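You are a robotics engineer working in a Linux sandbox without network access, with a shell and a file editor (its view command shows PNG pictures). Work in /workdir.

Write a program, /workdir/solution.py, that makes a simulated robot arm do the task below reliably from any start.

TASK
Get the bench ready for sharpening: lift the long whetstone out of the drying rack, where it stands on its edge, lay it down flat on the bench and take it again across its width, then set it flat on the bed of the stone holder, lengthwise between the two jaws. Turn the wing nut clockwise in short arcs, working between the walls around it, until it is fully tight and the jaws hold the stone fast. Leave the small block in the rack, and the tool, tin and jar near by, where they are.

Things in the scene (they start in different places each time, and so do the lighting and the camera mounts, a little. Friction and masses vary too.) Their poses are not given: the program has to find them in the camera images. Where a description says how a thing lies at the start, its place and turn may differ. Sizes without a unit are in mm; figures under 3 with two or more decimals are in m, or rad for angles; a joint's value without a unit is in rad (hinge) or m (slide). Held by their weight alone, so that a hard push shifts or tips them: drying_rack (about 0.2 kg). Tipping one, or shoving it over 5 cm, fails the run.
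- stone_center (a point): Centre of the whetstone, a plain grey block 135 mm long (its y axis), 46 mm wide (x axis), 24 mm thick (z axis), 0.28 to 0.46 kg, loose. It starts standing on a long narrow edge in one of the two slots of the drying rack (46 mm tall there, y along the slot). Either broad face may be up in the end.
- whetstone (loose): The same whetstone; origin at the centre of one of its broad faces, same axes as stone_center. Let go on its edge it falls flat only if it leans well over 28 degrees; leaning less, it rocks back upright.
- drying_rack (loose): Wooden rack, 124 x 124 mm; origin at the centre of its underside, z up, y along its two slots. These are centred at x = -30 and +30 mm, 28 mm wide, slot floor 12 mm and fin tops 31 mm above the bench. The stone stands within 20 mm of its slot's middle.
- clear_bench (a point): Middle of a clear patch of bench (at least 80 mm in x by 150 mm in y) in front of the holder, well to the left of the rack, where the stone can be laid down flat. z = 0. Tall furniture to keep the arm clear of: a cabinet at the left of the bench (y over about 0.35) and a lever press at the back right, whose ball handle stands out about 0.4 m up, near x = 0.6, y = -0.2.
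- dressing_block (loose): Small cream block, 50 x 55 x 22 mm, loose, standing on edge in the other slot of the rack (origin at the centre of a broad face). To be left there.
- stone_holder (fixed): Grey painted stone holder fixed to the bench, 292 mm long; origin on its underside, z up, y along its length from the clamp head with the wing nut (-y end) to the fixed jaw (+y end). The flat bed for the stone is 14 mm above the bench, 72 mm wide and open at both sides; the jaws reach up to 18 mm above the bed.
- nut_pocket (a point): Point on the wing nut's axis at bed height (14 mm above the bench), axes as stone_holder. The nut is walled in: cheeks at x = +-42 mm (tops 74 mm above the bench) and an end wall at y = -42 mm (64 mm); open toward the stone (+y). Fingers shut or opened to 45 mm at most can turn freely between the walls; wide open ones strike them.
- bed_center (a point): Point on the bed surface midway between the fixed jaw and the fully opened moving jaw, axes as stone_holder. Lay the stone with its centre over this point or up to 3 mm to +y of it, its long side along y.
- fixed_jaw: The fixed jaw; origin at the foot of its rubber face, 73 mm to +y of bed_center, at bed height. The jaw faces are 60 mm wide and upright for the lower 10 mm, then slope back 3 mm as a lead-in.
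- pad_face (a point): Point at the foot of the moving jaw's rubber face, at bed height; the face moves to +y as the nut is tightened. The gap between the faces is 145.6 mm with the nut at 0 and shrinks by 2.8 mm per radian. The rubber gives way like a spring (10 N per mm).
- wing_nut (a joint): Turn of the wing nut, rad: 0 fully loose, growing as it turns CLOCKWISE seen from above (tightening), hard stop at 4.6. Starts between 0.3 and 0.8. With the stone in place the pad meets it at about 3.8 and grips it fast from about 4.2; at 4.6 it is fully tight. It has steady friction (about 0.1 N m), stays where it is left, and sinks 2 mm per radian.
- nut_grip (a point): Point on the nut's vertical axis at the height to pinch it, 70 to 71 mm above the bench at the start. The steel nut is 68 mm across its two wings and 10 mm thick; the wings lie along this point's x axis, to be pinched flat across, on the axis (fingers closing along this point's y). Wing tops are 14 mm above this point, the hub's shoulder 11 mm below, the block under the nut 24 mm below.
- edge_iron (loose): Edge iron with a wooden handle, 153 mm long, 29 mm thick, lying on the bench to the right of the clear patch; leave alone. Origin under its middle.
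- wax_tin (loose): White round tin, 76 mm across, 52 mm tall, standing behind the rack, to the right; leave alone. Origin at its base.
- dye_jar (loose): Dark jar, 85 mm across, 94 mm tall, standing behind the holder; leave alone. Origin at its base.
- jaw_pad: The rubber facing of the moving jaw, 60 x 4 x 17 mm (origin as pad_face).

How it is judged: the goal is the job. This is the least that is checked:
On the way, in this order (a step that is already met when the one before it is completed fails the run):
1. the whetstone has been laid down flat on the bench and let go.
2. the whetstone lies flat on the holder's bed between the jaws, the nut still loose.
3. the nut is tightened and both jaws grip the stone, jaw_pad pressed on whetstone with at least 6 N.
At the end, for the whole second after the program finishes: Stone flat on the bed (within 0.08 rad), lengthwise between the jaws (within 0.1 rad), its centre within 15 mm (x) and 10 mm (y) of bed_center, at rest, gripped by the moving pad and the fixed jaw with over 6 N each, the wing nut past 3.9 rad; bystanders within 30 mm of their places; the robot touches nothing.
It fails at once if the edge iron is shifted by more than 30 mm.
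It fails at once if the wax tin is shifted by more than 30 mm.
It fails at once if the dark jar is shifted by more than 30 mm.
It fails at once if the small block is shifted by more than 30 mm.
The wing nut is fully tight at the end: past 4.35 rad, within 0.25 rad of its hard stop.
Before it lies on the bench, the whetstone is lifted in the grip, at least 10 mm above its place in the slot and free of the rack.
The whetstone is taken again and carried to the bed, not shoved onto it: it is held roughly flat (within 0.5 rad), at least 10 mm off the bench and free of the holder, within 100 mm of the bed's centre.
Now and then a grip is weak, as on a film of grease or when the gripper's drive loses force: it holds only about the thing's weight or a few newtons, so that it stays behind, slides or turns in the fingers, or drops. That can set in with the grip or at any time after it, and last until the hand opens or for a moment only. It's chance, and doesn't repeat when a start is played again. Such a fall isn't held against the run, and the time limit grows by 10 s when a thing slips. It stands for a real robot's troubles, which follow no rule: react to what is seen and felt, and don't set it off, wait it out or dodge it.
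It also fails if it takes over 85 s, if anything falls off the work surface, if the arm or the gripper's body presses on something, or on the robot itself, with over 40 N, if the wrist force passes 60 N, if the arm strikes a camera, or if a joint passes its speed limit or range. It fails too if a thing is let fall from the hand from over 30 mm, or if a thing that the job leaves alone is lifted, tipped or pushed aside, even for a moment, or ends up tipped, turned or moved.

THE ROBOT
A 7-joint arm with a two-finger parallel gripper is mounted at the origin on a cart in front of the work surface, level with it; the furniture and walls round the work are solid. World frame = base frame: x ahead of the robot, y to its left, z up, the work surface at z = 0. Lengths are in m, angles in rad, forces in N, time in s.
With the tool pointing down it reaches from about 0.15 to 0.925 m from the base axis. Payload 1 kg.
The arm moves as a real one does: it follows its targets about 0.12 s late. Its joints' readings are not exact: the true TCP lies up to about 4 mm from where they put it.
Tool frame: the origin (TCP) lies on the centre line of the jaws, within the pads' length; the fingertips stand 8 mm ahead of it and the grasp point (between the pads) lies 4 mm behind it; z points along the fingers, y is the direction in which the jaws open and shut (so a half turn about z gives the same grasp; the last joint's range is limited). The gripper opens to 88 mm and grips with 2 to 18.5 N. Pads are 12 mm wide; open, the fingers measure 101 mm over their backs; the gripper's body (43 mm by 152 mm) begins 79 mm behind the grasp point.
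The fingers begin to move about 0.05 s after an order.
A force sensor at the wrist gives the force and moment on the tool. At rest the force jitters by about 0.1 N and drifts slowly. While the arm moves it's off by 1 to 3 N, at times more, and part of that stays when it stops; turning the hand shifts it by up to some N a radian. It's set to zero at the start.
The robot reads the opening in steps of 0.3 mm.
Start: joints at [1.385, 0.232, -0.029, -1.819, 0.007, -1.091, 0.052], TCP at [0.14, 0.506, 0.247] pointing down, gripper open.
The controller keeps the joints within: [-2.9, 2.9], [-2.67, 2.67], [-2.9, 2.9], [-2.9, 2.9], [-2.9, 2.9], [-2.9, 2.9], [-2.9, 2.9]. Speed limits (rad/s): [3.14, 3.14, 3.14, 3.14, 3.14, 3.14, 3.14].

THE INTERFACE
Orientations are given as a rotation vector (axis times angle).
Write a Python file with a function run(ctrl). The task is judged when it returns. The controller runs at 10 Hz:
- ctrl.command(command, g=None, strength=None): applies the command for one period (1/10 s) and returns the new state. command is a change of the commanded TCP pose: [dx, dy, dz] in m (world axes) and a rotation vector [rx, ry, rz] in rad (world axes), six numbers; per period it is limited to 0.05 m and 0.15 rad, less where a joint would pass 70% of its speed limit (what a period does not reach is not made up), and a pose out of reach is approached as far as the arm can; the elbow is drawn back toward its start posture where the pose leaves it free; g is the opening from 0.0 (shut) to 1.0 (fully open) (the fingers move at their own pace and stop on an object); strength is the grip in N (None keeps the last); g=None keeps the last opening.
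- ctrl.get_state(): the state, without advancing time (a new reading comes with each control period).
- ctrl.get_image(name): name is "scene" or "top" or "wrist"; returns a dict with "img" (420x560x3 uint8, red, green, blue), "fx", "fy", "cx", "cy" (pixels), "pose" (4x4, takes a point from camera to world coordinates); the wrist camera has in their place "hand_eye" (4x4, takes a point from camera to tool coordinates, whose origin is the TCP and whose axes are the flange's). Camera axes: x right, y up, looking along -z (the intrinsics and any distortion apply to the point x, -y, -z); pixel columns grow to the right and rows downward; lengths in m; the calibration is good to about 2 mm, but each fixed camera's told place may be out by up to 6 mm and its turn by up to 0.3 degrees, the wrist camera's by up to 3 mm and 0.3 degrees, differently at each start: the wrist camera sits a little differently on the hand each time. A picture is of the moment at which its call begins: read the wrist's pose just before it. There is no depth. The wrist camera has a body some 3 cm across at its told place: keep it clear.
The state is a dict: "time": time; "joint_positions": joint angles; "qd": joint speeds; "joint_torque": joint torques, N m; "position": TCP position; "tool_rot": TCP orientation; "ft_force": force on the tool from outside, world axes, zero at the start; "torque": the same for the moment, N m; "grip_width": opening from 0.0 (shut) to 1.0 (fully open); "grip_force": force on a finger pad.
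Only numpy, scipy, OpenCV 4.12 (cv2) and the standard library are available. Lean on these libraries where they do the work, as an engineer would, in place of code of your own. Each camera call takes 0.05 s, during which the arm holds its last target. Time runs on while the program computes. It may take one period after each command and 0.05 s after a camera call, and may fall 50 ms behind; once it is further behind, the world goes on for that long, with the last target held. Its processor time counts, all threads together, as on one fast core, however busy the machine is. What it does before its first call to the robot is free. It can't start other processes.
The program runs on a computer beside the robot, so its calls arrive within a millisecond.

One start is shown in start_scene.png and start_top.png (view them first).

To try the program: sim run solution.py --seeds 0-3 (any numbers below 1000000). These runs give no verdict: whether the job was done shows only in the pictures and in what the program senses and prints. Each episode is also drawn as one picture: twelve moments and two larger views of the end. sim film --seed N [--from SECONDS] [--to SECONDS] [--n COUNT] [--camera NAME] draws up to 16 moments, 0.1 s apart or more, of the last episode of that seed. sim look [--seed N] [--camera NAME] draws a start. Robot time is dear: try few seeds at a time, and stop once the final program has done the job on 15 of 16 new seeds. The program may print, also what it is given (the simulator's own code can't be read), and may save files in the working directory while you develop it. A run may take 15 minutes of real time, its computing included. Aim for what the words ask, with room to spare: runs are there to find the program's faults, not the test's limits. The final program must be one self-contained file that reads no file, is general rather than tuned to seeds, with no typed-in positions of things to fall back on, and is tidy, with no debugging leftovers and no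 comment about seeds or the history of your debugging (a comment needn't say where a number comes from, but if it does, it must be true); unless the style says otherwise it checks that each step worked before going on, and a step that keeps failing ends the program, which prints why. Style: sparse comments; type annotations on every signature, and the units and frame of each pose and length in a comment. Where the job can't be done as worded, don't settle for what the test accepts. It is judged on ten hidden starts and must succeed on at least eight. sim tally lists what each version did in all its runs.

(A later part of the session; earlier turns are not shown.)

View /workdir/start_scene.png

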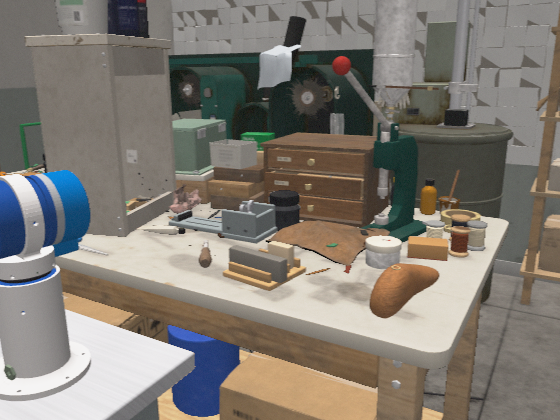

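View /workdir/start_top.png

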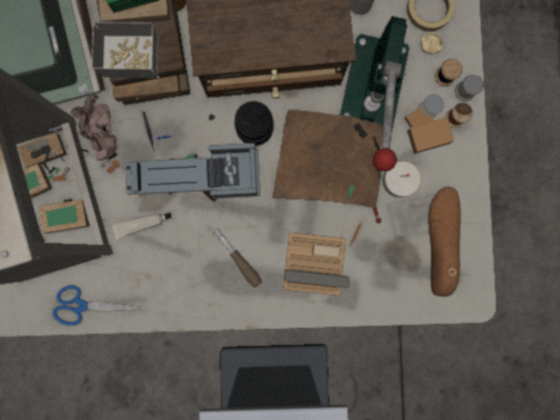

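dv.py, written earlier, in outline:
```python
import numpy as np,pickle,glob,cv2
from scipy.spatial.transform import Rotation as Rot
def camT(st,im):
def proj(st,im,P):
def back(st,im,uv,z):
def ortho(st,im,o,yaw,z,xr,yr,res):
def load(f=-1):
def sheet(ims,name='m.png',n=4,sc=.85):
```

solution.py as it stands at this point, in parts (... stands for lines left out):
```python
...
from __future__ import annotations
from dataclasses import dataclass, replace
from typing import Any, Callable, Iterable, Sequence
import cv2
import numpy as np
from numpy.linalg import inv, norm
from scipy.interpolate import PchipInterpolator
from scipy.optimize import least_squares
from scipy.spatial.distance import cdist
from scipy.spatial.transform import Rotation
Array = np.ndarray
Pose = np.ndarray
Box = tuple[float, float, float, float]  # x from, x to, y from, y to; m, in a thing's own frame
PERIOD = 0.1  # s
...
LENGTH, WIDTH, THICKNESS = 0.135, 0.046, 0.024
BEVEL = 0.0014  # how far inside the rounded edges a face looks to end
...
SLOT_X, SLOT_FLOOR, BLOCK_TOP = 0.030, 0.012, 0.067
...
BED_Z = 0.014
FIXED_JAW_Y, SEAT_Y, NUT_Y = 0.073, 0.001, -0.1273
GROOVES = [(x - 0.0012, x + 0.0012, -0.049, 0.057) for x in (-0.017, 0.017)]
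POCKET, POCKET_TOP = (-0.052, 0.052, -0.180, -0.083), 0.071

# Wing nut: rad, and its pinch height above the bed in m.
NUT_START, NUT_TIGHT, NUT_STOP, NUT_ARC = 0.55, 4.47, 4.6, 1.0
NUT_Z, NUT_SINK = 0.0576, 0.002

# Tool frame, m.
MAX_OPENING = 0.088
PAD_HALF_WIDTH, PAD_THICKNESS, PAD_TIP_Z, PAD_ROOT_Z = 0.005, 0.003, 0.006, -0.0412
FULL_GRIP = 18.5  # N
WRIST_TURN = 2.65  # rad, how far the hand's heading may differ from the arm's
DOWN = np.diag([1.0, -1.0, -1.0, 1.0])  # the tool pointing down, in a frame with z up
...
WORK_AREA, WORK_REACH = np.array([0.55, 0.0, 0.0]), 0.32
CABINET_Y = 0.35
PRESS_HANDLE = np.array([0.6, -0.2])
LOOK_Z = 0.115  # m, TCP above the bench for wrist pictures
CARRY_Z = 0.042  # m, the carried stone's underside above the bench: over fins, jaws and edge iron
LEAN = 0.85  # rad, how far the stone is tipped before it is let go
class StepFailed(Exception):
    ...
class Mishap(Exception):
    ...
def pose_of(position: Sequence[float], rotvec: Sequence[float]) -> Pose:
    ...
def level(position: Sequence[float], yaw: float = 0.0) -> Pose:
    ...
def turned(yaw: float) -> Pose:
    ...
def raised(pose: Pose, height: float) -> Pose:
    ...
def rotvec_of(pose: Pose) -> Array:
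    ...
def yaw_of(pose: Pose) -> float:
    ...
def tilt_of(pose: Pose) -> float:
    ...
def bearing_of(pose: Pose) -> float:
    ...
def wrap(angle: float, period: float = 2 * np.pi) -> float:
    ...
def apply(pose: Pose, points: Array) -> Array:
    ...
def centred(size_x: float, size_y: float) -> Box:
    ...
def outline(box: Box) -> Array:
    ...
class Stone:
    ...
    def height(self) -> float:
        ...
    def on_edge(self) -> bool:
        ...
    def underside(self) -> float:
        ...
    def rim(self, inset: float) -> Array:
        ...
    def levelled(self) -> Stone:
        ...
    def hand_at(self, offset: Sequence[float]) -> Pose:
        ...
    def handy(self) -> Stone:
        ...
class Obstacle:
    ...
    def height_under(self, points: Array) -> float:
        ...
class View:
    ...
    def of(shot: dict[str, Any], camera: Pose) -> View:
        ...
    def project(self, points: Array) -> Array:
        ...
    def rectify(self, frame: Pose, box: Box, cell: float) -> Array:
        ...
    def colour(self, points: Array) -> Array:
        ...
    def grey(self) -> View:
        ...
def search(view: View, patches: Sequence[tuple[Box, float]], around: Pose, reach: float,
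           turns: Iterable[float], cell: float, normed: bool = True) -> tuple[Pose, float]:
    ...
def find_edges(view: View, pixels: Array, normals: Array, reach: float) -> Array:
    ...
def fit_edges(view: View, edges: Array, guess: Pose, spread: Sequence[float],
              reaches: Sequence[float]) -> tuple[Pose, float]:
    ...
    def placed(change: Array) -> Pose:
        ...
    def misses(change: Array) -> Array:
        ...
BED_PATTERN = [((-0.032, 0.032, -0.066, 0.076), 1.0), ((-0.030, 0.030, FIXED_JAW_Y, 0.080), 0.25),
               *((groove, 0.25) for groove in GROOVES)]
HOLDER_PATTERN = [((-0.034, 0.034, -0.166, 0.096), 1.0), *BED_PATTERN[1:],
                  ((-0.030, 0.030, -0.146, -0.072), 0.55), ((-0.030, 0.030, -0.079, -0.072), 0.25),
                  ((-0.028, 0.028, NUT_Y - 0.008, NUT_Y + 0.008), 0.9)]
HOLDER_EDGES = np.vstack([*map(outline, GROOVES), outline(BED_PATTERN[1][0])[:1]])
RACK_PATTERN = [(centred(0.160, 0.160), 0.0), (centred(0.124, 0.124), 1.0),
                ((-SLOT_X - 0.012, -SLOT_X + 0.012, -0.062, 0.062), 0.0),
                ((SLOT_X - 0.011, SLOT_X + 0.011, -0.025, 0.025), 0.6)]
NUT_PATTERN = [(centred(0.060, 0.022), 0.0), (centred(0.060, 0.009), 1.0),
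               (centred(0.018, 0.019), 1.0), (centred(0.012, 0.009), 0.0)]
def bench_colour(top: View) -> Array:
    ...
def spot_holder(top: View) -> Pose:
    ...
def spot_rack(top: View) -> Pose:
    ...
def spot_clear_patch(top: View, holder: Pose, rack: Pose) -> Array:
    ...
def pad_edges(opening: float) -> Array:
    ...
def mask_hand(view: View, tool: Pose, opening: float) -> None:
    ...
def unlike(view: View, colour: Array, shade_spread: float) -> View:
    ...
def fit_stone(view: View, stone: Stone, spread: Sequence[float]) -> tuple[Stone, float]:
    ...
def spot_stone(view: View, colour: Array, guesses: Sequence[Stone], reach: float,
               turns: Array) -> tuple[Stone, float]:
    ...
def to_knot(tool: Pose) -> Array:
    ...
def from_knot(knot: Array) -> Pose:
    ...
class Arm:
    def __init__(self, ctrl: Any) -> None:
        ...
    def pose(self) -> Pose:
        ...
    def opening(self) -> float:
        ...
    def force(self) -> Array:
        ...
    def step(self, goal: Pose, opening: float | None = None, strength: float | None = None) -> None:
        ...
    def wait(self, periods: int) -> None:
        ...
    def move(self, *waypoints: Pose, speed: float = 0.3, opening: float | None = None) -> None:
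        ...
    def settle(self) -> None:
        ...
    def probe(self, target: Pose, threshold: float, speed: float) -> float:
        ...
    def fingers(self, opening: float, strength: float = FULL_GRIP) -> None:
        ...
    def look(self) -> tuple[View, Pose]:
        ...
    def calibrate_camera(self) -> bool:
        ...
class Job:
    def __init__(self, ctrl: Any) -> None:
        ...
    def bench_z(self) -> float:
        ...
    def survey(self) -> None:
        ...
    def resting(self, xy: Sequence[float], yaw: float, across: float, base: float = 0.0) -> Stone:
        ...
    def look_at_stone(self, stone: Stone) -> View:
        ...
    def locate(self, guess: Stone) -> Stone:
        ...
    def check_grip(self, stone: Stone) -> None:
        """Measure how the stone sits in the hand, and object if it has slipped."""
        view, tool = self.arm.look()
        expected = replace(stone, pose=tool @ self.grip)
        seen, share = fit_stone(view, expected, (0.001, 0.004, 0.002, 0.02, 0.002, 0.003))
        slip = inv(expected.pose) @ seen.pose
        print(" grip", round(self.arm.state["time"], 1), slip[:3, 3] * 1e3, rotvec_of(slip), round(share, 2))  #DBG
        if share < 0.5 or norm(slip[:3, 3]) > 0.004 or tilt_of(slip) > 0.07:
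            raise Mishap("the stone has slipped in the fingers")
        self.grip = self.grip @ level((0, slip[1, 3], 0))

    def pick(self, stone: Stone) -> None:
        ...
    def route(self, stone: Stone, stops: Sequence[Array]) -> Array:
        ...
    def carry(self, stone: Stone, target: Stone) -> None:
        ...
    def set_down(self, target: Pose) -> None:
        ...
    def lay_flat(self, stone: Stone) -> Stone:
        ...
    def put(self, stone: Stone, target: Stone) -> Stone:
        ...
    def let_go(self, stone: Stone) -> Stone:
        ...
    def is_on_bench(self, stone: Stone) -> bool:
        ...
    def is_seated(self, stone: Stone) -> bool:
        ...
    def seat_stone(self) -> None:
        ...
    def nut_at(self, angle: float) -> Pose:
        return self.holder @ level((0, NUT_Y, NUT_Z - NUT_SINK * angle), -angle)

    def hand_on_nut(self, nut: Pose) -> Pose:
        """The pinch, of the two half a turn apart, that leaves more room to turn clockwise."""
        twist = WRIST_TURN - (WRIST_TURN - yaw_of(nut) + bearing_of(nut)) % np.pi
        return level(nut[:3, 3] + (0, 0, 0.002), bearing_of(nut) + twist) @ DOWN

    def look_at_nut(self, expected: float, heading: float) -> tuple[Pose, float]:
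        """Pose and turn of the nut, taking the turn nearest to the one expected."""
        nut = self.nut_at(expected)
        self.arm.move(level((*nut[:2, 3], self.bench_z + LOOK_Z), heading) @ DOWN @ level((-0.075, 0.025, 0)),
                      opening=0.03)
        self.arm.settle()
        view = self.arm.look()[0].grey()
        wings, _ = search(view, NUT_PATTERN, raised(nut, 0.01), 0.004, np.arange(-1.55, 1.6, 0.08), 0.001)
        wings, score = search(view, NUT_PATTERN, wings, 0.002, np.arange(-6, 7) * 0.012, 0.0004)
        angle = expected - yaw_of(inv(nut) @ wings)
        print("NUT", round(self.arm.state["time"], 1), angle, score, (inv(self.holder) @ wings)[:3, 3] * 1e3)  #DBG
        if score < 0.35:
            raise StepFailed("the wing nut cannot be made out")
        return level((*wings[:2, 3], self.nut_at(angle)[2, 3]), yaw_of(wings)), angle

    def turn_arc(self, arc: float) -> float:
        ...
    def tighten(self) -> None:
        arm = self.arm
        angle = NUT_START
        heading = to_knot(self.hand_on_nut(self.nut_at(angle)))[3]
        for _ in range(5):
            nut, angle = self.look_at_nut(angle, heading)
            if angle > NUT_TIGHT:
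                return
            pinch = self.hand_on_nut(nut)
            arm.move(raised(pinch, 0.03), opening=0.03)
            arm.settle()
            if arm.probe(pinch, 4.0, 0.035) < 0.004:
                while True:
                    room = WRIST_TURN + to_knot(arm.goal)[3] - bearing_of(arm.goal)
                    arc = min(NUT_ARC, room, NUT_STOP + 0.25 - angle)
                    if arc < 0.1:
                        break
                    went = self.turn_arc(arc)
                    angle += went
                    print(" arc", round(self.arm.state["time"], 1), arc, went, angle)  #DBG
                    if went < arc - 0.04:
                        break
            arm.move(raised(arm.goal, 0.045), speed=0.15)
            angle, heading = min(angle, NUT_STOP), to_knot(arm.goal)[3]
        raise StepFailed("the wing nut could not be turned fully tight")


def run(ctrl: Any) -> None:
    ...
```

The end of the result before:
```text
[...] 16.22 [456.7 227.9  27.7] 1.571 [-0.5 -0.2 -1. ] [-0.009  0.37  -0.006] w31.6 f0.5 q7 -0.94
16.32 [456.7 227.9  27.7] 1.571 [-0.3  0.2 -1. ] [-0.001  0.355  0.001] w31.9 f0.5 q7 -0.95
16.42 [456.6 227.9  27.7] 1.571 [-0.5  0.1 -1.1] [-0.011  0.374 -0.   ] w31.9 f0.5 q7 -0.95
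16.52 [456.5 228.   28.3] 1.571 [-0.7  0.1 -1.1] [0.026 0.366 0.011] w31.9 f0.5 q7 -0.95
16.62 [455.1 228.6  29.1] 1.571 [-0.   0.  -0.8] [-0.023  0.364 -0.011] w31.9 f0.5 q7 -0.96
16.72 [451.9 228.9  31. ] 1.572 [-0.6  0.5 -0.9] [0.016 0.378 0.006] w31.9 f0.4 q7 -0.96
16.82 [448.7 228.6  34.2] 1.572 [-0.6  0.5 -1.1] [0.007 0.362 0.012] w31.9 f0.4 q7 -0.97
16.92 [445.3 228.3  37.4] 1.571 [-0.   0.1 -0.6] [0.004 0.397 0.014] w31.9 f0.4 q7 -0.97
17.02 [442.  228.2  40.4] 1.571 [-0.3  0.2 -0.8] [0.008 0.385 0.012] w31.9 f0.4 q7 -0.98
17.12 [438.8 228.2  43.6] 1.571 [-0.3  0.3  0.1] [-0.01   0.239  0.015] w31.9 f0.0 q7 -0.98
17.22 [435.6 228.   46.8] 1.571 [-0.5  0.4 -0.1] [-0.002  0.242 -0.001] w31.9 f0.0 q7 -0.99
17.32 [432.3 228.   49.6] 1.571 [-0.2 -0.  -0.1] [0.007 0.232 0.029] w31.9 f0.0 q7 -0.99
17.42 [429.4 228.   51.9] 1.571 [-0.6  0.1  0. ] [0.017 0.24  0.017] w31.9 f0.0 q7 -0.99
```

```bash
cd /workdir; python3 - <<'E'
s=open('solution.py').read()
s=s.replace("NUT_Z, NUT_SINK = 0.0576, 0.002","NUT_Z, NUT_SINK = 0.0576, 0.002\nWING_PHASE = 0.5  # rad, yaw of the wings in the holder frame with the nut fully loose")
s=s.replace("NUT_Z - NUT_SINK * angle), -angle)","NUT_Z - NUT_SINK * angle), WING_PHASE - angle)")
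s=s.replace('''    def look_at_nut(self, expected: float, heading: float)''','''    def look_at_nut(self, expected: float)''')
s=s.replace('''        self.arm.move(level((*nut[:2, 3], self.bench_z + LOOK_Z), heading) @ DOWN @ level((-0.075, 0.025, 0)),
                      opening=0.03)''','''        over_nut = level((*nut[:2, 3], self.bench_z + LOOK_Z), to_knot(self.arm.goal)[3]) @ DOWN
        self.arm.move(over_nut @ level((-0.03, 0, 0)), opening=0.04)''')
s=s.replace("raised(nut, 0.01), 0.004,","raised(nut, 0.01), 0.006,")
s=s.replace('''        heading = to_knot(self.hand_on_nut(self.nut_at(angle)))[3]
''','')
s=s.replace("self.look_at_nut(angle, heading)","self.look_at_nut(angle)")
s=s.replace('''            arm.move(raised(arm.goal, 0.045), speed=0.15)
            angle, heading = min(angle, NUT_STOP), to_knot(arm.goal)[3]''','''            arm.move(raised(arm.goal, 0.03), speed=0.15)
            angle = min(angle, NUT_STOP)''')
s=s.replace("if share < 0.5 or norm(slip[:3, 3]) > 0.004 or tilt_of(slip) > 0.07:","if share < 0.5 or abs(slip[1, 3]) > 0.004 or not -0.004 < slip[2, 3] < 0.008 or tilt_of(slip) > 0.08:")
open('solution.py','w').write(s)
E
rm d/r_*; cat solution.py hook.py > dev.py; sim run dev.py --seeds 2-5 | grep -v -e calib -e colour
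```

```text
seed 2: ran (54.13 s, 0.23 s of it while the program computed)
  peaks (forces smoothed over 0.04 s; joint_speed as a share of its limit): {'wrist_N': 7.93, 'joint_speed': 0.39}
  printed:
    d/r_1799217018206.pkl
    top [0.6512 0.1212 0.014 ] -0.3399999999999995 [ 0.519  -0.1729  0.    ] 2.878407346410193 [0.4325 0.1921]
    holder [0.6477 0.1204 0.0138] -0.3480352980072001 0.9485197067260742 1.0
       stone cand 0.024 0.81 0.93 [ 0.5494 -0.1785  0.0594] [0.     0.     2.8574]
    STONE 5.7 0.024 [ 0.5494 -0.1785  0.0594] 0.01352815695320281 -0.2841819251031836
     grip 9.2 [-0.4649 -0.5167 -2.3253] [0.0231 0.     0.0016] 0.92
     route 13 0.09482663410057288
     grip 11.9 [-0.6139  0.6566 -1.0716] [ 0.0796 -0.0001  0.0054] 0.92
     touch 0.0003738298532360868
       stone cand 0.046 0.64 0.9 [0.4381 0.1917 0.0264] [ 0.    -0.     0.001]
    STONE 19.6 0.046 [0.4381 0.1917 0.0264] 0.002619363225156596 0.001008695159412542
     on bed [-221.3111   -4.4965   12.6194] 0.3490439931666126
     grip 23.7 [-0.348  -1.0113 -2.2243] [-0.0028  0.     -0.0002] 1.0
     route 13 0.04182663410057291
     grip 25.9 [-0.4543  0.0035 -1.9889] [-0.0007 -0.     -0.0009] 0.95
     touch 0.0028513609600720365
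       stone cand 0.046 0.72 0.97 [0.6487 0.1225 0.0373] [-0.      0.     -0.3496]
    STONE 29.4 0.046 [0.6487 0.1225 0.0373] 0.013484861910946487 -0.34956850939249934
     on bed [ 0.2321  2.313  23.4849] -0.0015332113852992576
    NUT 31.0 0.39599999999999863 0.43729639053344727 [   2.8293 -124.8177   66.5   ]
     arc 36.0 1.0 0.9998266357082678 1.3958266357082665
     arc 38.2 1.0 0.9993462952497296 2.395172930957996
     arc 39.7 0.4049690258082898 0.4068678476316743 2.8020407785896704
    NUT 41.1 2.7520407785896692 0.607974112033844 [   0.6298 -126.5232   61.9959]
     arc 48.3 1.0 0.9996893175890686 3.751730096178738
     arc 50.6 1.0 0.8888313566577725 4.6405614528365104
    NUT 52.8 4.5939999999999985 0.5503012537956238 [   1.9476 -125.5559   58.4   ]
    done: the stone is clamped in the holder
seed 3: ran (61.52 s, 0.12 s of it while the program computed)
  peaks (forces smoothed over 0.04 s; joint_speed as a share of its limit): {'wrist_N': 21.14, 'joint_speed': 0.4}
  printed:
    d/r_1799217018233.pkl
    top [0.6422 0.1274 0.014 ] -0.09999999999999931 [ 0.5295 -0.1913  0.    ] 2.878407346410193 [0.45   0.2212]
    holder [0.6438 0.1336 0.0136] -0.12394107172587933 0.9421609044075012 1.0
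       stone cand 0.024 0.83 0.95 [ 0.5633 -0.1928  0.058 ] [-0.     -0.      2.8957]
    STONE 5.7 0.024 [ 0.5633 -0.1928  0.058 ] 0.012392399118343772 -0.2458777958158662
     grip 9.2 [-0.3277  0.4053 -1.1085] [0.0159 0.     0.0005] 0.95
     route 13 0.09458371400489463
     grip 12.1 [-0.6753  0.3839  1.0445] [ 0.0544 -0.0001  0.0029] 0.89
     touch -0.0003242762585459755
       stone cand 0.046 0.65 0.75 [0.456  0.2211 0.0235] [-0.      0.     -0.0006]
       tilted     0.046 0.65 0.89 [0.4559 0.2212 0.0217] [-0.0351  0.026  -0.0023]
    STONE 20.7 0.046 [0.4559 0.2212 0.0217] -0.0019035939903019935 -0.002765387512759595
     on bed [-197.2411   63.7707    8.0964] 0.12117568421311974
     grip 24.3 [-0.5706  0.5384  0.7001] [-0.0024 -0.0001  0.0005] 0.59
     route 13 0.04158371400489465
    24.6 s: the stone has left the fingers; trying again
       stone cand 0.046 0.61 1.0 [0.4284 0.2214 0.0245] [ 0.      0.     -0.0005]
    STONE 27.8 0.046 [0.4284 0.2214 0.0245] 0.000899263497368465 -0.0004761819803950254
     on bed [-224.6068   60.507    10.8993] 0.12346488974548431
     grip 31.4 [-0.3556 -0.5741 -0.4722] [ 0.0002 -0.     -0.0013] 0.95
     route 13 0.04158371400489465
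     grip 33.6 [-0.3589 -0.0074 -0.3535] [-0.0019  0.     -0.0013] 0.93
     touch 0.0011031456048992937
       stone cand 0.046 0.72 1.0 [0.6445 0.135  0.0366] [-0.      0.     -0.1255]
    STONE 37.2 0.046 [0.6445 0.135  0.0366] 0.013036111217302688 -0.12548069009517726
     on bed [ 0.5203  1.5042 23.0361] -0.0015396183692979483
    NUT 38.4 0.6599999999999988 0.48809346556663513 [   3.4522 -127.2493   66.5   ]
     arc 43.6 1.0 1.0012211177133796 1.6612211177133784
     arc 45.8 1.0 0.9985070955820368 2.6597282132954154
     arc 47.2 0.35517135630700675 0.3575856969412601 3.0173139102366755
    NUT 48.6 2.9553139102366743 0.5768138766288757 [   0.8371 -126.1128   61.5654]
     arc 55.9 1.0 0.9995159993000167 3.954829909536691
     arc 58.0 0.8951700904633086 0.735654499600372 4.690484409137063
    NUT 60.2 4.605999999999998 0.5577871799468994 [   2.7268 -126.7131   58.4   ]
    done: the stone is clamped in the holder
seed 4: ran (55.76 s, 0.26 s of it while the program computed)
  peaks (forces smoothed over 0.04 s; joint_speed as a share of its limit): {'wrist_N': 9.72, 'joint_speed': 0.4}
  printed:
    d/r_1799217018207.pkl
    top [0.6587 0.1694 0.014 ] -0.3399999999999995 [ 0.5166 -0.1764  0.    ] -0.41159265358979935 [0.42   0.1886]
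    holder [0.6631 0.1669 0.0135] -0.3523708030108658 0.9587150812149048 1.0
       stone cand 0.024 0.74 0.97 [ 0.4982 -0.1693  0.0588] [ 0.     -0.     -0.4148]
    STONE 5.8 0.024 [ 0.4982 -0.1693  0.0588] 0.013297189578106309 -0.4148237265829193
     grip 9.4 [-0.7573  0.1031  0.2211] [ 0.0052 -0.      0.0001] 0.97
     route 13 0.04147691877558216
     grip 11.8 [-1.0717  0.2053  3.1819] [ 0.006  -0.0001  0.0005] 0.97
     touch 0.00032204167018582905
       stone cand 0.046 0.77 0.86 [0.4244 0.1876 0.0243] [ 0.     -0.     -0.0041]
    STONE 19.6 0.046 [0.4244 0.1876 0.0243] 0.000783520893403571 -0.004074383939450958
     on bed [-231.1774  -63.0098   10.7835] 0.34829641907141484
     grip 23.6 [-0.6057 -0.006   1.0368] [-0.019  -0.      0.0017] 1.0
     route 13 0.09447691877558213
     grip 26.0 [-0.531  -0.0069 -0.2827] [ 0.0103 -0.      0.0022] 1.0
     touch 0.0010824558811579153
       stone cand 0.046 0.71 0.95 [0.664  0.1683 0.037 ] [ 0.     -0.     -0.3492]
    STONE 30.0 0.046 [0.664  0.1683 0.037 ] 0.013474203783761381 -0.3491573378041569
     on bed [ 0.2956  1.5508 23.4742] 0.003213465206708874
    NUT 31.5 0.4079999999999986 0.44439926743507385 [   3.9872 -126.9803   66.5   ]
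     arc 36.6 1.0 1.0024783117884155 1.410478311788414
     arc 38.8 1.0 0.9984556743431183 2.408933986131532
     arc 40.1 0.31473558989728667 0.3175410275693582 2.7264750137008904
    NUT 41.5 2.664475013700889 0.655397891998291 [   0.3456 -126.8094   62.147 ]
     arc 48.8 1.0 0.9997200034258835 3.6641950171267723
     arc 51.0 1.0 1.0026308014882217 4.666825818614994
     arc 52.2 0.18317418138500585 0.02330516348157574 4.690130982096569
    NUT 54.4 4.597999999999998 0.5470620393753052 [   2.6537 -126.4741   58.4   ]
    done: the stone is clamped in the holder
seed 5: ran (53.27 s, 0.17 s of it while the program computed)
  peaks (forces smoothed over 0.04 s; joint_speed as a share of its limit): {'wrist_N': 10.78, 'joint_speed': 0.4}
  printed:
    d/r_1799217018202.pkl
    top [0.6655 0.1504 0.014 ] -0.25999999999999945 [ 0.4413 -0.1     0.    ] 2.8084073464101937 [0.445  0.2175]
    holder [0.6659 0.154  0.0133] -0.25783849451461616 0.9316876530647278 1.0
       stone cand 0.024 0.85 1.0 [ 0.479  -0.0965  0.057 ] [-0.     -0.      2.7862]
    STONE 5.6 0.024 [ 0.479  -0.0965  0.057 ] 0.011664683389946586 -0.3553678332380106
     grip 9.1 [-0.6436 -0.1905  1.3807] [ 0.0145 -0.0001  0.0007] 0.86
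     route 13 0.04132834896194327
     grip 11.4 [-0.9918  0.1062  4.3257] [ 0.0038 -0.0001 -0.    ] 0.95
     touch -0.0007927480611394097
       stone cand 0.046 0.76 0.83 [0.4515 0.2186 0.0234] [ 0.     -0.     -0.0001]
    STONE 20.1 0.046 [0.4515 0.2186 0.0234] 0.00011985542426833952 -8.461907613030776e-05
     on bed [-223.8483    7.8288   10.1199] 0.2577538754384859
     grip 23.7 [-0.4494 -0.325   0.4979] [ 0.0057 -0.     -0.0034] 0.98
     route 13 0.041328348961943276
     grip 25.9 [-0.5279 -0.0141  0.4601] [ 0.0076 -0.     -0.0049] 0.98
     touch 0.00033677831526298177
       stone cand 0.046 0.64 1.0 [0.6669 0.1555 0.0371] [ 0.     -0.     -0.2626]
    STONE 29.6 0.046 [0.6669 0.1555 0.0371] 0.013755334787140668 -0.2625780960792781
     on bed [ 0.5607  1.6874 23.7553] -0.004739601564661984
    NUT 30.7 0.29599999999999843 0.5308303236961365 [   4.1231 -127.3205   66.5   ]
     arc 35.8 1.0 1.0018729677602602 1.2978729677602587
     arc 38.0 1.0 0.9979976905212502 2.295870658281509
     arc 39.6 0.5500680129029953 0.5518152428687055 2.8476859011502147
    NUT 41.0 2.7856859011502135 0.6859122514724731 [  -0.4023 -127.7452   61.9046]
     arc 47.4 1.0 1.000500223792665 3.7861861249428785
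     arc 49.7 1.0 0.8887592537253072 4.674945378668186
    NUT 51.9 4.605999999999998 0.6183128952980042 [   2.7703 -127.8703   58.4   ]
    done: the stone is clamped in the holder
seed 2 drawn, picture: /workdir/pics/film_10_2.png
seed 3 drawn, picture: /workdir/pics/film_10_3.png
seed 4 drawn, picture: /workdir/pics/film_10_4.png
seed 5 drawn, picture: /workdir/pics/film_10_5.png
4 run
```

View /workdir/pics/film_10_3.png

```bash
cd /workdir; python3 -c "
from dv import *
l,im=load('d/r_1799217018233.pkl');dump(l,23,26.5)
L=[]
for f in ['d/r_1799217018233.pkl','d/r_1799217018206.pkl']:
    l,im=load(f);L+=im[4:]
sheet(L,n=5,sc=.7)
l,im=load('d/r_1799217018206.pkl');print();dump(l,8.3,12)"
```

View /workdir/m.png

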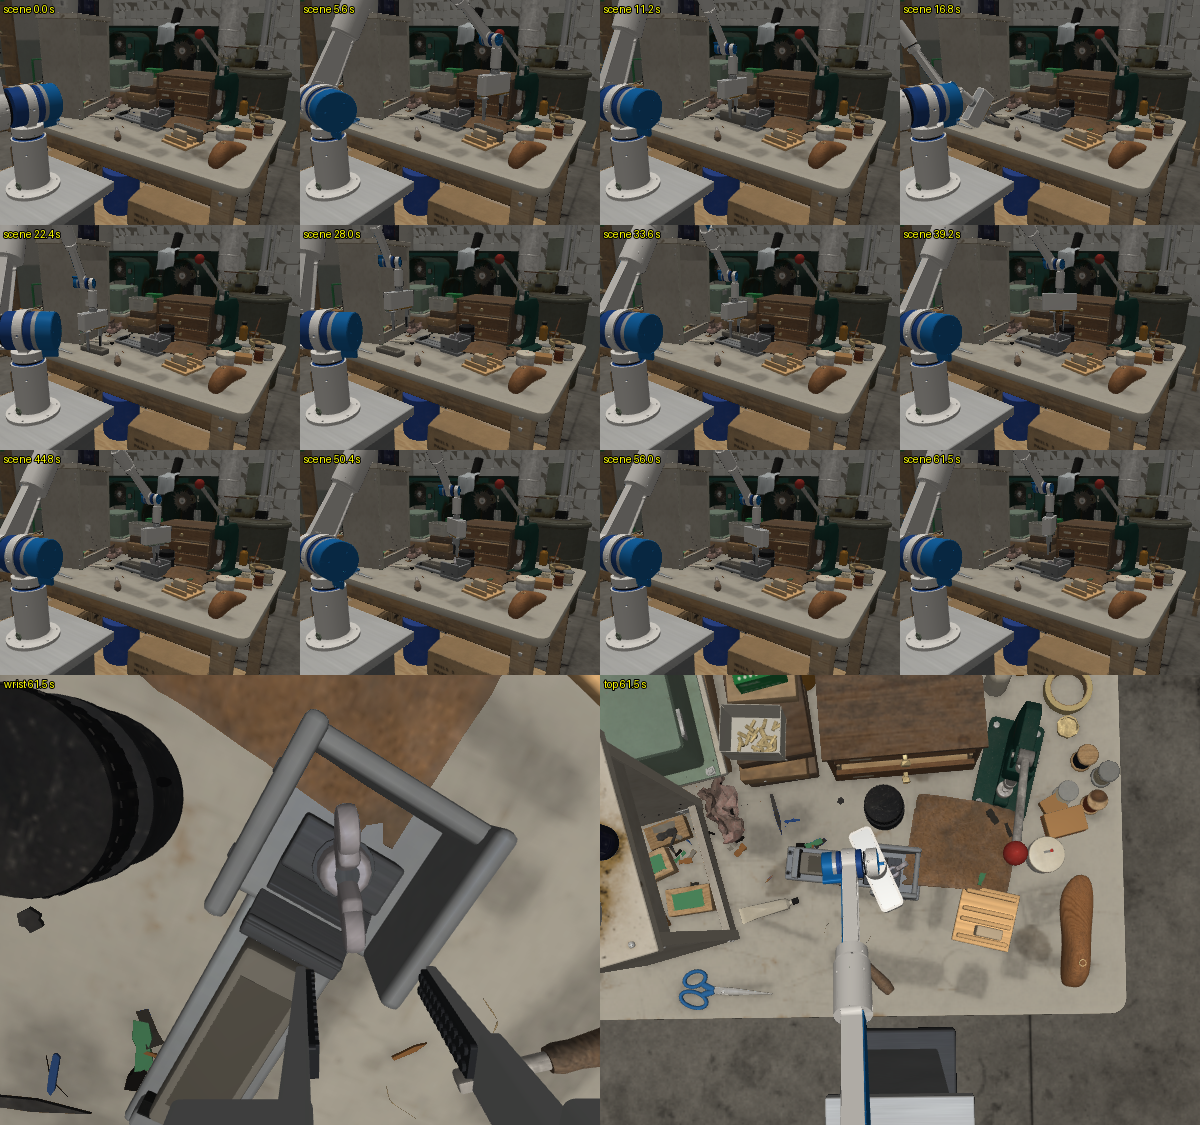

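```text
23.06 [455.9 221.3   9.3] 1.568 [ 0.1  0.2 -0.1] [-0.007 -0.009  0.004] w63.8 f0.0 q7 -1.17
23.16 [455.7 221.2   8.9] 1.568 [ 0.1  0.  -0.1] [-0.001 -0.004  0.005] w52.9 f0.0 q7 -1.17
23.26 [455.7 221.2   8.8] 1.568 [ 0.   0.1 -0. ] [-0.001 -0.01  -0.014] w51.2 f0.0 q7 -1.16
23.36 [455.8 221.3   9.1] 1.568 [ 0.3 -0.  -0.1] [ 0.001 -0.011  0.006] w50.9 f0.0 q7 -1.16
23.46 [455.9 221.3   9.4] 1.568 [ 0.2  0.1 -0.1] [0.007 0.002 0.006] w46.9 f0.0 q7 -1.16
23.56 [455.9 221.3   9.4] 1.568 [ 0.3  0.3 -1.1] [-0.003 -0.026 -0.   ] w45.9 f18.5 q7 -1.15
23.66 [455.9 221.3   9.4] 1.568 [ 0.4  0.  -1.7] [-0.008 -0.037 -0.002] w45.9 f18.5 q7 -1.15
23.76 [455.9 221.3   9.6] 1.568 [ 0.2  0.1 -1.8] [-0.014 -0.026 -0.007] w45.9 f15.0 q7 -1.15
23.86 [455.9 221.3  10.7] 1.568 [ 0.7  0.5 -1.8] [ 0.001 -0.095  0.002] w45.9 f14.9 q7 -1.15
23.96 [455.5 221.   14. ] 1.568 [ 0.5  0.2 -1.6] [-0.001 -0.103  0.002] w45.9 f14.9 q7 -1.14
24.06 [455.1 220.8  18.6] 1.568 [ 0.6  0.4 -1.8] [-0.005 -0.09  -0.008] w45.9 f14.9 q7 -1.14
24.16 [455.1 220.9  22.5] 1.568 [-0.3 -0.3 -1.8] [-0.026  0.043  0.015] w45.6 f14.9 q7 -1.14
24.26 [455.1 221.1  24.1] 1.568 [-0.6  0.1 -1.6] [-0.029  0.084  0.006] w45.6 f14.9 q7 -1.14
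24.41 [455.2 221.2  24.6] 1.568 [-0.6  0.3 -1.7] [-0.001  0.086  0.005] w45.6 f14.9 q7 -1.13
24.51 [455.3 221.1  26.8] 1.568 [-0.6 -0.1 -1.4] [ 0.002  0.066 -0.001] w45.6 f14.9 q7 -1.13
24.61 [456.3 221.4  33.6] 1.568 [ 0.3 -0.1 -0.1] [-0.031 -0.01   0.006] w32.6 f0.0 q7 -1.13
24.71 [457.2 222.   42.2] 1.568 [ 0.5 -0.8  0.5] [-0.009  0.006  0.008] w5.0 f0.0 q7 -1.12
24.81 [457.1 221.7  44.8] 1.568 [-0.1 -0.  -0.2] [-0.009 -0.002  0.002] w0.7 f0.0 q7 -1.12
24.91 [457.  221.9  44.8] 1.568 [ 0.1  0.  -0.3] [ 0.012  0.008 -0.001] w0.3 f0.0 q7 -1.12
25.01 [457.4 222.2  43.7] 1.568 [0.  0.4 0.2] [ 0.003 -0.004 -0.005] w0.3 f0.0 q7 -1.12
25.11 [456.9 221.9  40.9] 1.568 [ 0.3  0.4 -0.1] [-0.007 -0.001 -0.008] w0.3 f0.0 q7 -1.12
25.21 [456.4 221.6  38. ] 1.568 [-0.1 -0.   0.1] [0.003 0.    0.002] w0.3 f0.0 q7 -1.12
25.31 [456.2 221.5  35.4] 1.568 [-0.1 -0.2  0.2] [-0.005 -0.002 -0.003] w0.3 f0.0 q7 -1.12
25.41 [456.1 221.4  33. ] 1.568 [ 0.   0.4 -0.1] [-0.003  0.008 -0.002] w0.3 f0.0 q7 -1.12
25.51 [456.1 221.4  32.1] 1.568 [-5.  -0.9 17.9] [-0.163  0.933 -0.002] w0.3 f8.9 q7 -1.11
25.61 [456.7 221.5  32.1] 1.568 [-5.5 -0.9 20.7] [-0.171  1.005  0.006] w0.3 f10.4 q7 -1.11
25.71 [457.7 221.6  32.3] 1.568 [ 1.7 -0.3  4.8] [-0.01  -0.301  0.006] w4.3 f2.5 q7 -1.11
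25.81 [458.  221.6  32.3] 1.567 [1.9 0.1 3.9] [-0.006 -0.259  0.005] w20.6 f1.9 q7 -1.11
25.91 [457.9 221.6  32.3] 1.567 [ 2.4 -0.1  5.5] [ 0.007 -0.267  0.004] w38.9 f2.7 q7 -1.11
26.01 [457.8 221.7  32.3] 1.567 [1.6 0.1 5.2] [-0.011 -0.122  0.005] w56.5 f2.8 q7 -1.11
26.11 [457.8 221.8  32.3] 1.568 [ 2. -0.  5.] [-0.024 -0.19   0.009] w61.2 f2.6 q7 -1.11
26.21 [458.  221.8  32.3] 1.568 [ 2.  -0.1  4.8] [-0.036 -0.191  0.001] w61.9 f2.4 q7 -1.11
26.31 [457.9 221.8  32.3] 1.567 [ 2.1 -0.3  4.6] [-0.048 -0.203  0.008] w61.9 f2.4 q7 -1.11
26.41 [457.2 221.8  32.3] 1.568 [2.  0.  3.3] [ 0.01  -0.194 -0.005] w61.9 f1.7 q7 -1.10

8.35 [ 549.2 -178.6   43.8] 1.286 [ 0.1 -0.   0.2] [-0.004 -0.012 -0.004] w28.9 f0.0 q7 -1.57
8.45 [ 549.2 -178.6   43.7] 1.286 [ 0.1 -0.2  0. ] [-0.008  0.004 -0.008] w24.9 f0.0 q7 -1.57
8.55 [ 549.3 -178.6   43.7] 1.286 [ 0.1 -0.1  0.2] [0.009 0.001 0.002] w23.9 f18.5 q7 -1.57
8.65 [ 549.3 -178.6   43.7] 1.286 [ 0.5 -0.3 -0.6] [-0.006 -0.048  0.007] w23.9 f18.5 q7 -1.57
8.75 [ 549.2 -178.6   43.7] 1.286 [ 0.4 -0.3 -2.5] [-0.022 -0.046  0.006] w23.9 f18.5 q7 -1.57
8.85 [ 548.1 -178.1   44.3] 1.286 [-0.1 -0.1 -3.2] [ 0.017 -0.006  0.002] w23.9 f18.5 q7 -1.57
8.95 [ 547.5 -178.    47.4] 1.286 [-0.2 -0.1 -3.6] [-0.001 -0.008  0.001] w23.9 f18.5 q7 -1.57
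9.05 [ 547.5 -178.1   52.4] 1.286 [-0.1 -0.4 -2.9] [-0.002  0.006 -0.018] w23.9 f18.5 q7 -1.57
9.15 [ 548.7 -178.5   57. ] 1.286 [ 0.4 -0.6 -3.1] [ 0.012 -0.001 -0.007] w23.9 f18.5 q7 -1.56
9.25 [ 549.2 -178.6   58.9] 1.286 [ 0.1 -0.1 -3.1] [ 0.002 -0.009 -0.005] w23.9 f18.5 q7 -1.56
9.40 [ 548.9 -178.5   59.2] 1.286 [-0.  -0.  -3.2] [-0.003 -0.011  0.012] w23.9 f18.5 q7 -1.56
9.50 [ 548.8 -178.5   60.9] 1.286 [ 0.  -0.4 -3.6] [ 0.006 -0.009 -0.002] w23.9 f18.5 q7 -1.56
9.60 [ 549.1 -178.6   64.9] 1.286 [ 0.2 -0.7 -3.4] [ 0.013 -0.007  0.015] w23.9 f18.5 q7 -1.56
9.70 [ 549.5 -178.7   69.4] 1.286 [ 0.5 -0.5 -2.8] [-0.002 -0.01  -0.007] w23.9 f18.5 q7 -1.56
9.80 [ 549.5 -178.5   72.1] 1.286 [ 0.1 -0.3 -3.2] [0.    0.004 0.   ] w23.9 f18.5 q7 -1.56
9.90 [ 549.4 -177.1   74.8] 1.286 [ 0.3 -0.9 -3.3] [-0.076 -0.036 -0.009] w23.9 f18.5 q7 -1.56
10.00 [ 547.3 -169.3   80.3] 1.291 [-0.5 -0.5 -2.5] [-0.059 -0.01   0.015] w23.9 f18.5 q7 -1.55
10.10 [ 543.9 -154.5   89.5] 1.303 [ 0.5 -1.  -3.5] [-0.034 -0.009  0.01 ] w23.9 f18.5 q7 -1.54
10.20 [ 540.3 -136.1  100.6] 1.318 [-0.6 -1.1 -3. ] [-0.015 -0.011  0.002] w23.9 f18.5 q7 -1.52
10.30 [ 536.3 -116.9  111.4] 1.334 [ 0.8 -0.7 -3.8] [-0.002 -0.001  0.001] w23.9 f18.5 q7 -1.50
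10.40 [532.3 -97.5 121. ] 1.349 [-0.5 -0.2 -2.9] [-0.001 -0.004  0.004] w23.9 f18.5 q7 -1.48
10.50 [528.  -77.2 125.3] 1.364 [ 0.  -0.1 -2.2] [-0.01  -0.032  0.004] w23.9 f18.5 q7 -1.45
10.60 [523.  -56.1 125. ] 1.381 [ 0.   0.2 -2.7] [0.011 0.016 0.011] w23.9 f18.5 q7 -1.43
10.70 [518.8 -36.  119. ] 1.397 [ 0.4  1.6 -2.6] [ 0.043  0.025 -0.01 ] w23.9 f18.5 q7 -1.40
10.80 [515.6 -19.  107. ] 1.410 [-0.3 -0.1 -2. ] [ 0.032 -0.02  -0.007] w23.9 f18.5 q7 -1.38
10.90 [511.8  -5.1  89.3] 1.420 [-0.1 -0.3 -2.3] [-0.011 -0.003 -0.009] w23.9 f18.5 q7 -1.36
11.00 [507.2   9.9  77.5] 1.431 [ 0.  -0.6 -3.9] [-0.055  0.002 -0.007] w23.9 f18.5 q7 -1.34
11.10 [503.   29.7  73.7] 1.446 [-1.3 -0.1 -3.4] [-0.012 -0.006 -0.013] w23.9 f18.5 q7 -1.31
11.20 [498.6  51.2  72.6] 1.463 [ 0.3  0.2 -2.4] [ 0.009 -0.001 -0.01 ] w23.9 f18.5 q7 -1.28
11.30 [494.   72.7  72.5] 1.479 [-0.6  0.  -2.7] [ 0.013 -0.011 -0.002] w23.9 f18.5 q7 -1.25
11.40 [489.3  94.   72.6] 1.496 [ 0.1 -0.8 -2.4] [-0.012  0.006  0.008] w23.9 f18.5 q7 -1.22
11.50 [484.5 115.3  72.6] 1.512 [-0.4  0.2 -3.5] [ 0.014 -0.    -0.005] w23.9 f18.5 q7 -1.19
11.60 [479.5 136.5  72.5] 1.529 [-0.  -0.2 -3.2] [ 0.011 -0.019 -0.009] w23.9 f18.5 q7 -1.16
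11.70 [473.9 157.1  72.8] 1.545 [-0.1  0.7 -3.2] [0.022 0.023 0.006] w23.9 f18.5 q7 -1.13
11.80 [470.1 175.4  73.2] 1.560 [-0.7  0.5 -2.4] [ 0.079 -0.005 -0.001] w23.9 f18.5 q7 -1.10
11.90 [467.8 187.3  73.1] 1.569 [-0.2  0.4 -2.5] [ 0.07   0.017 -0.003] w23.9 f18.5 q7 -1.09
```

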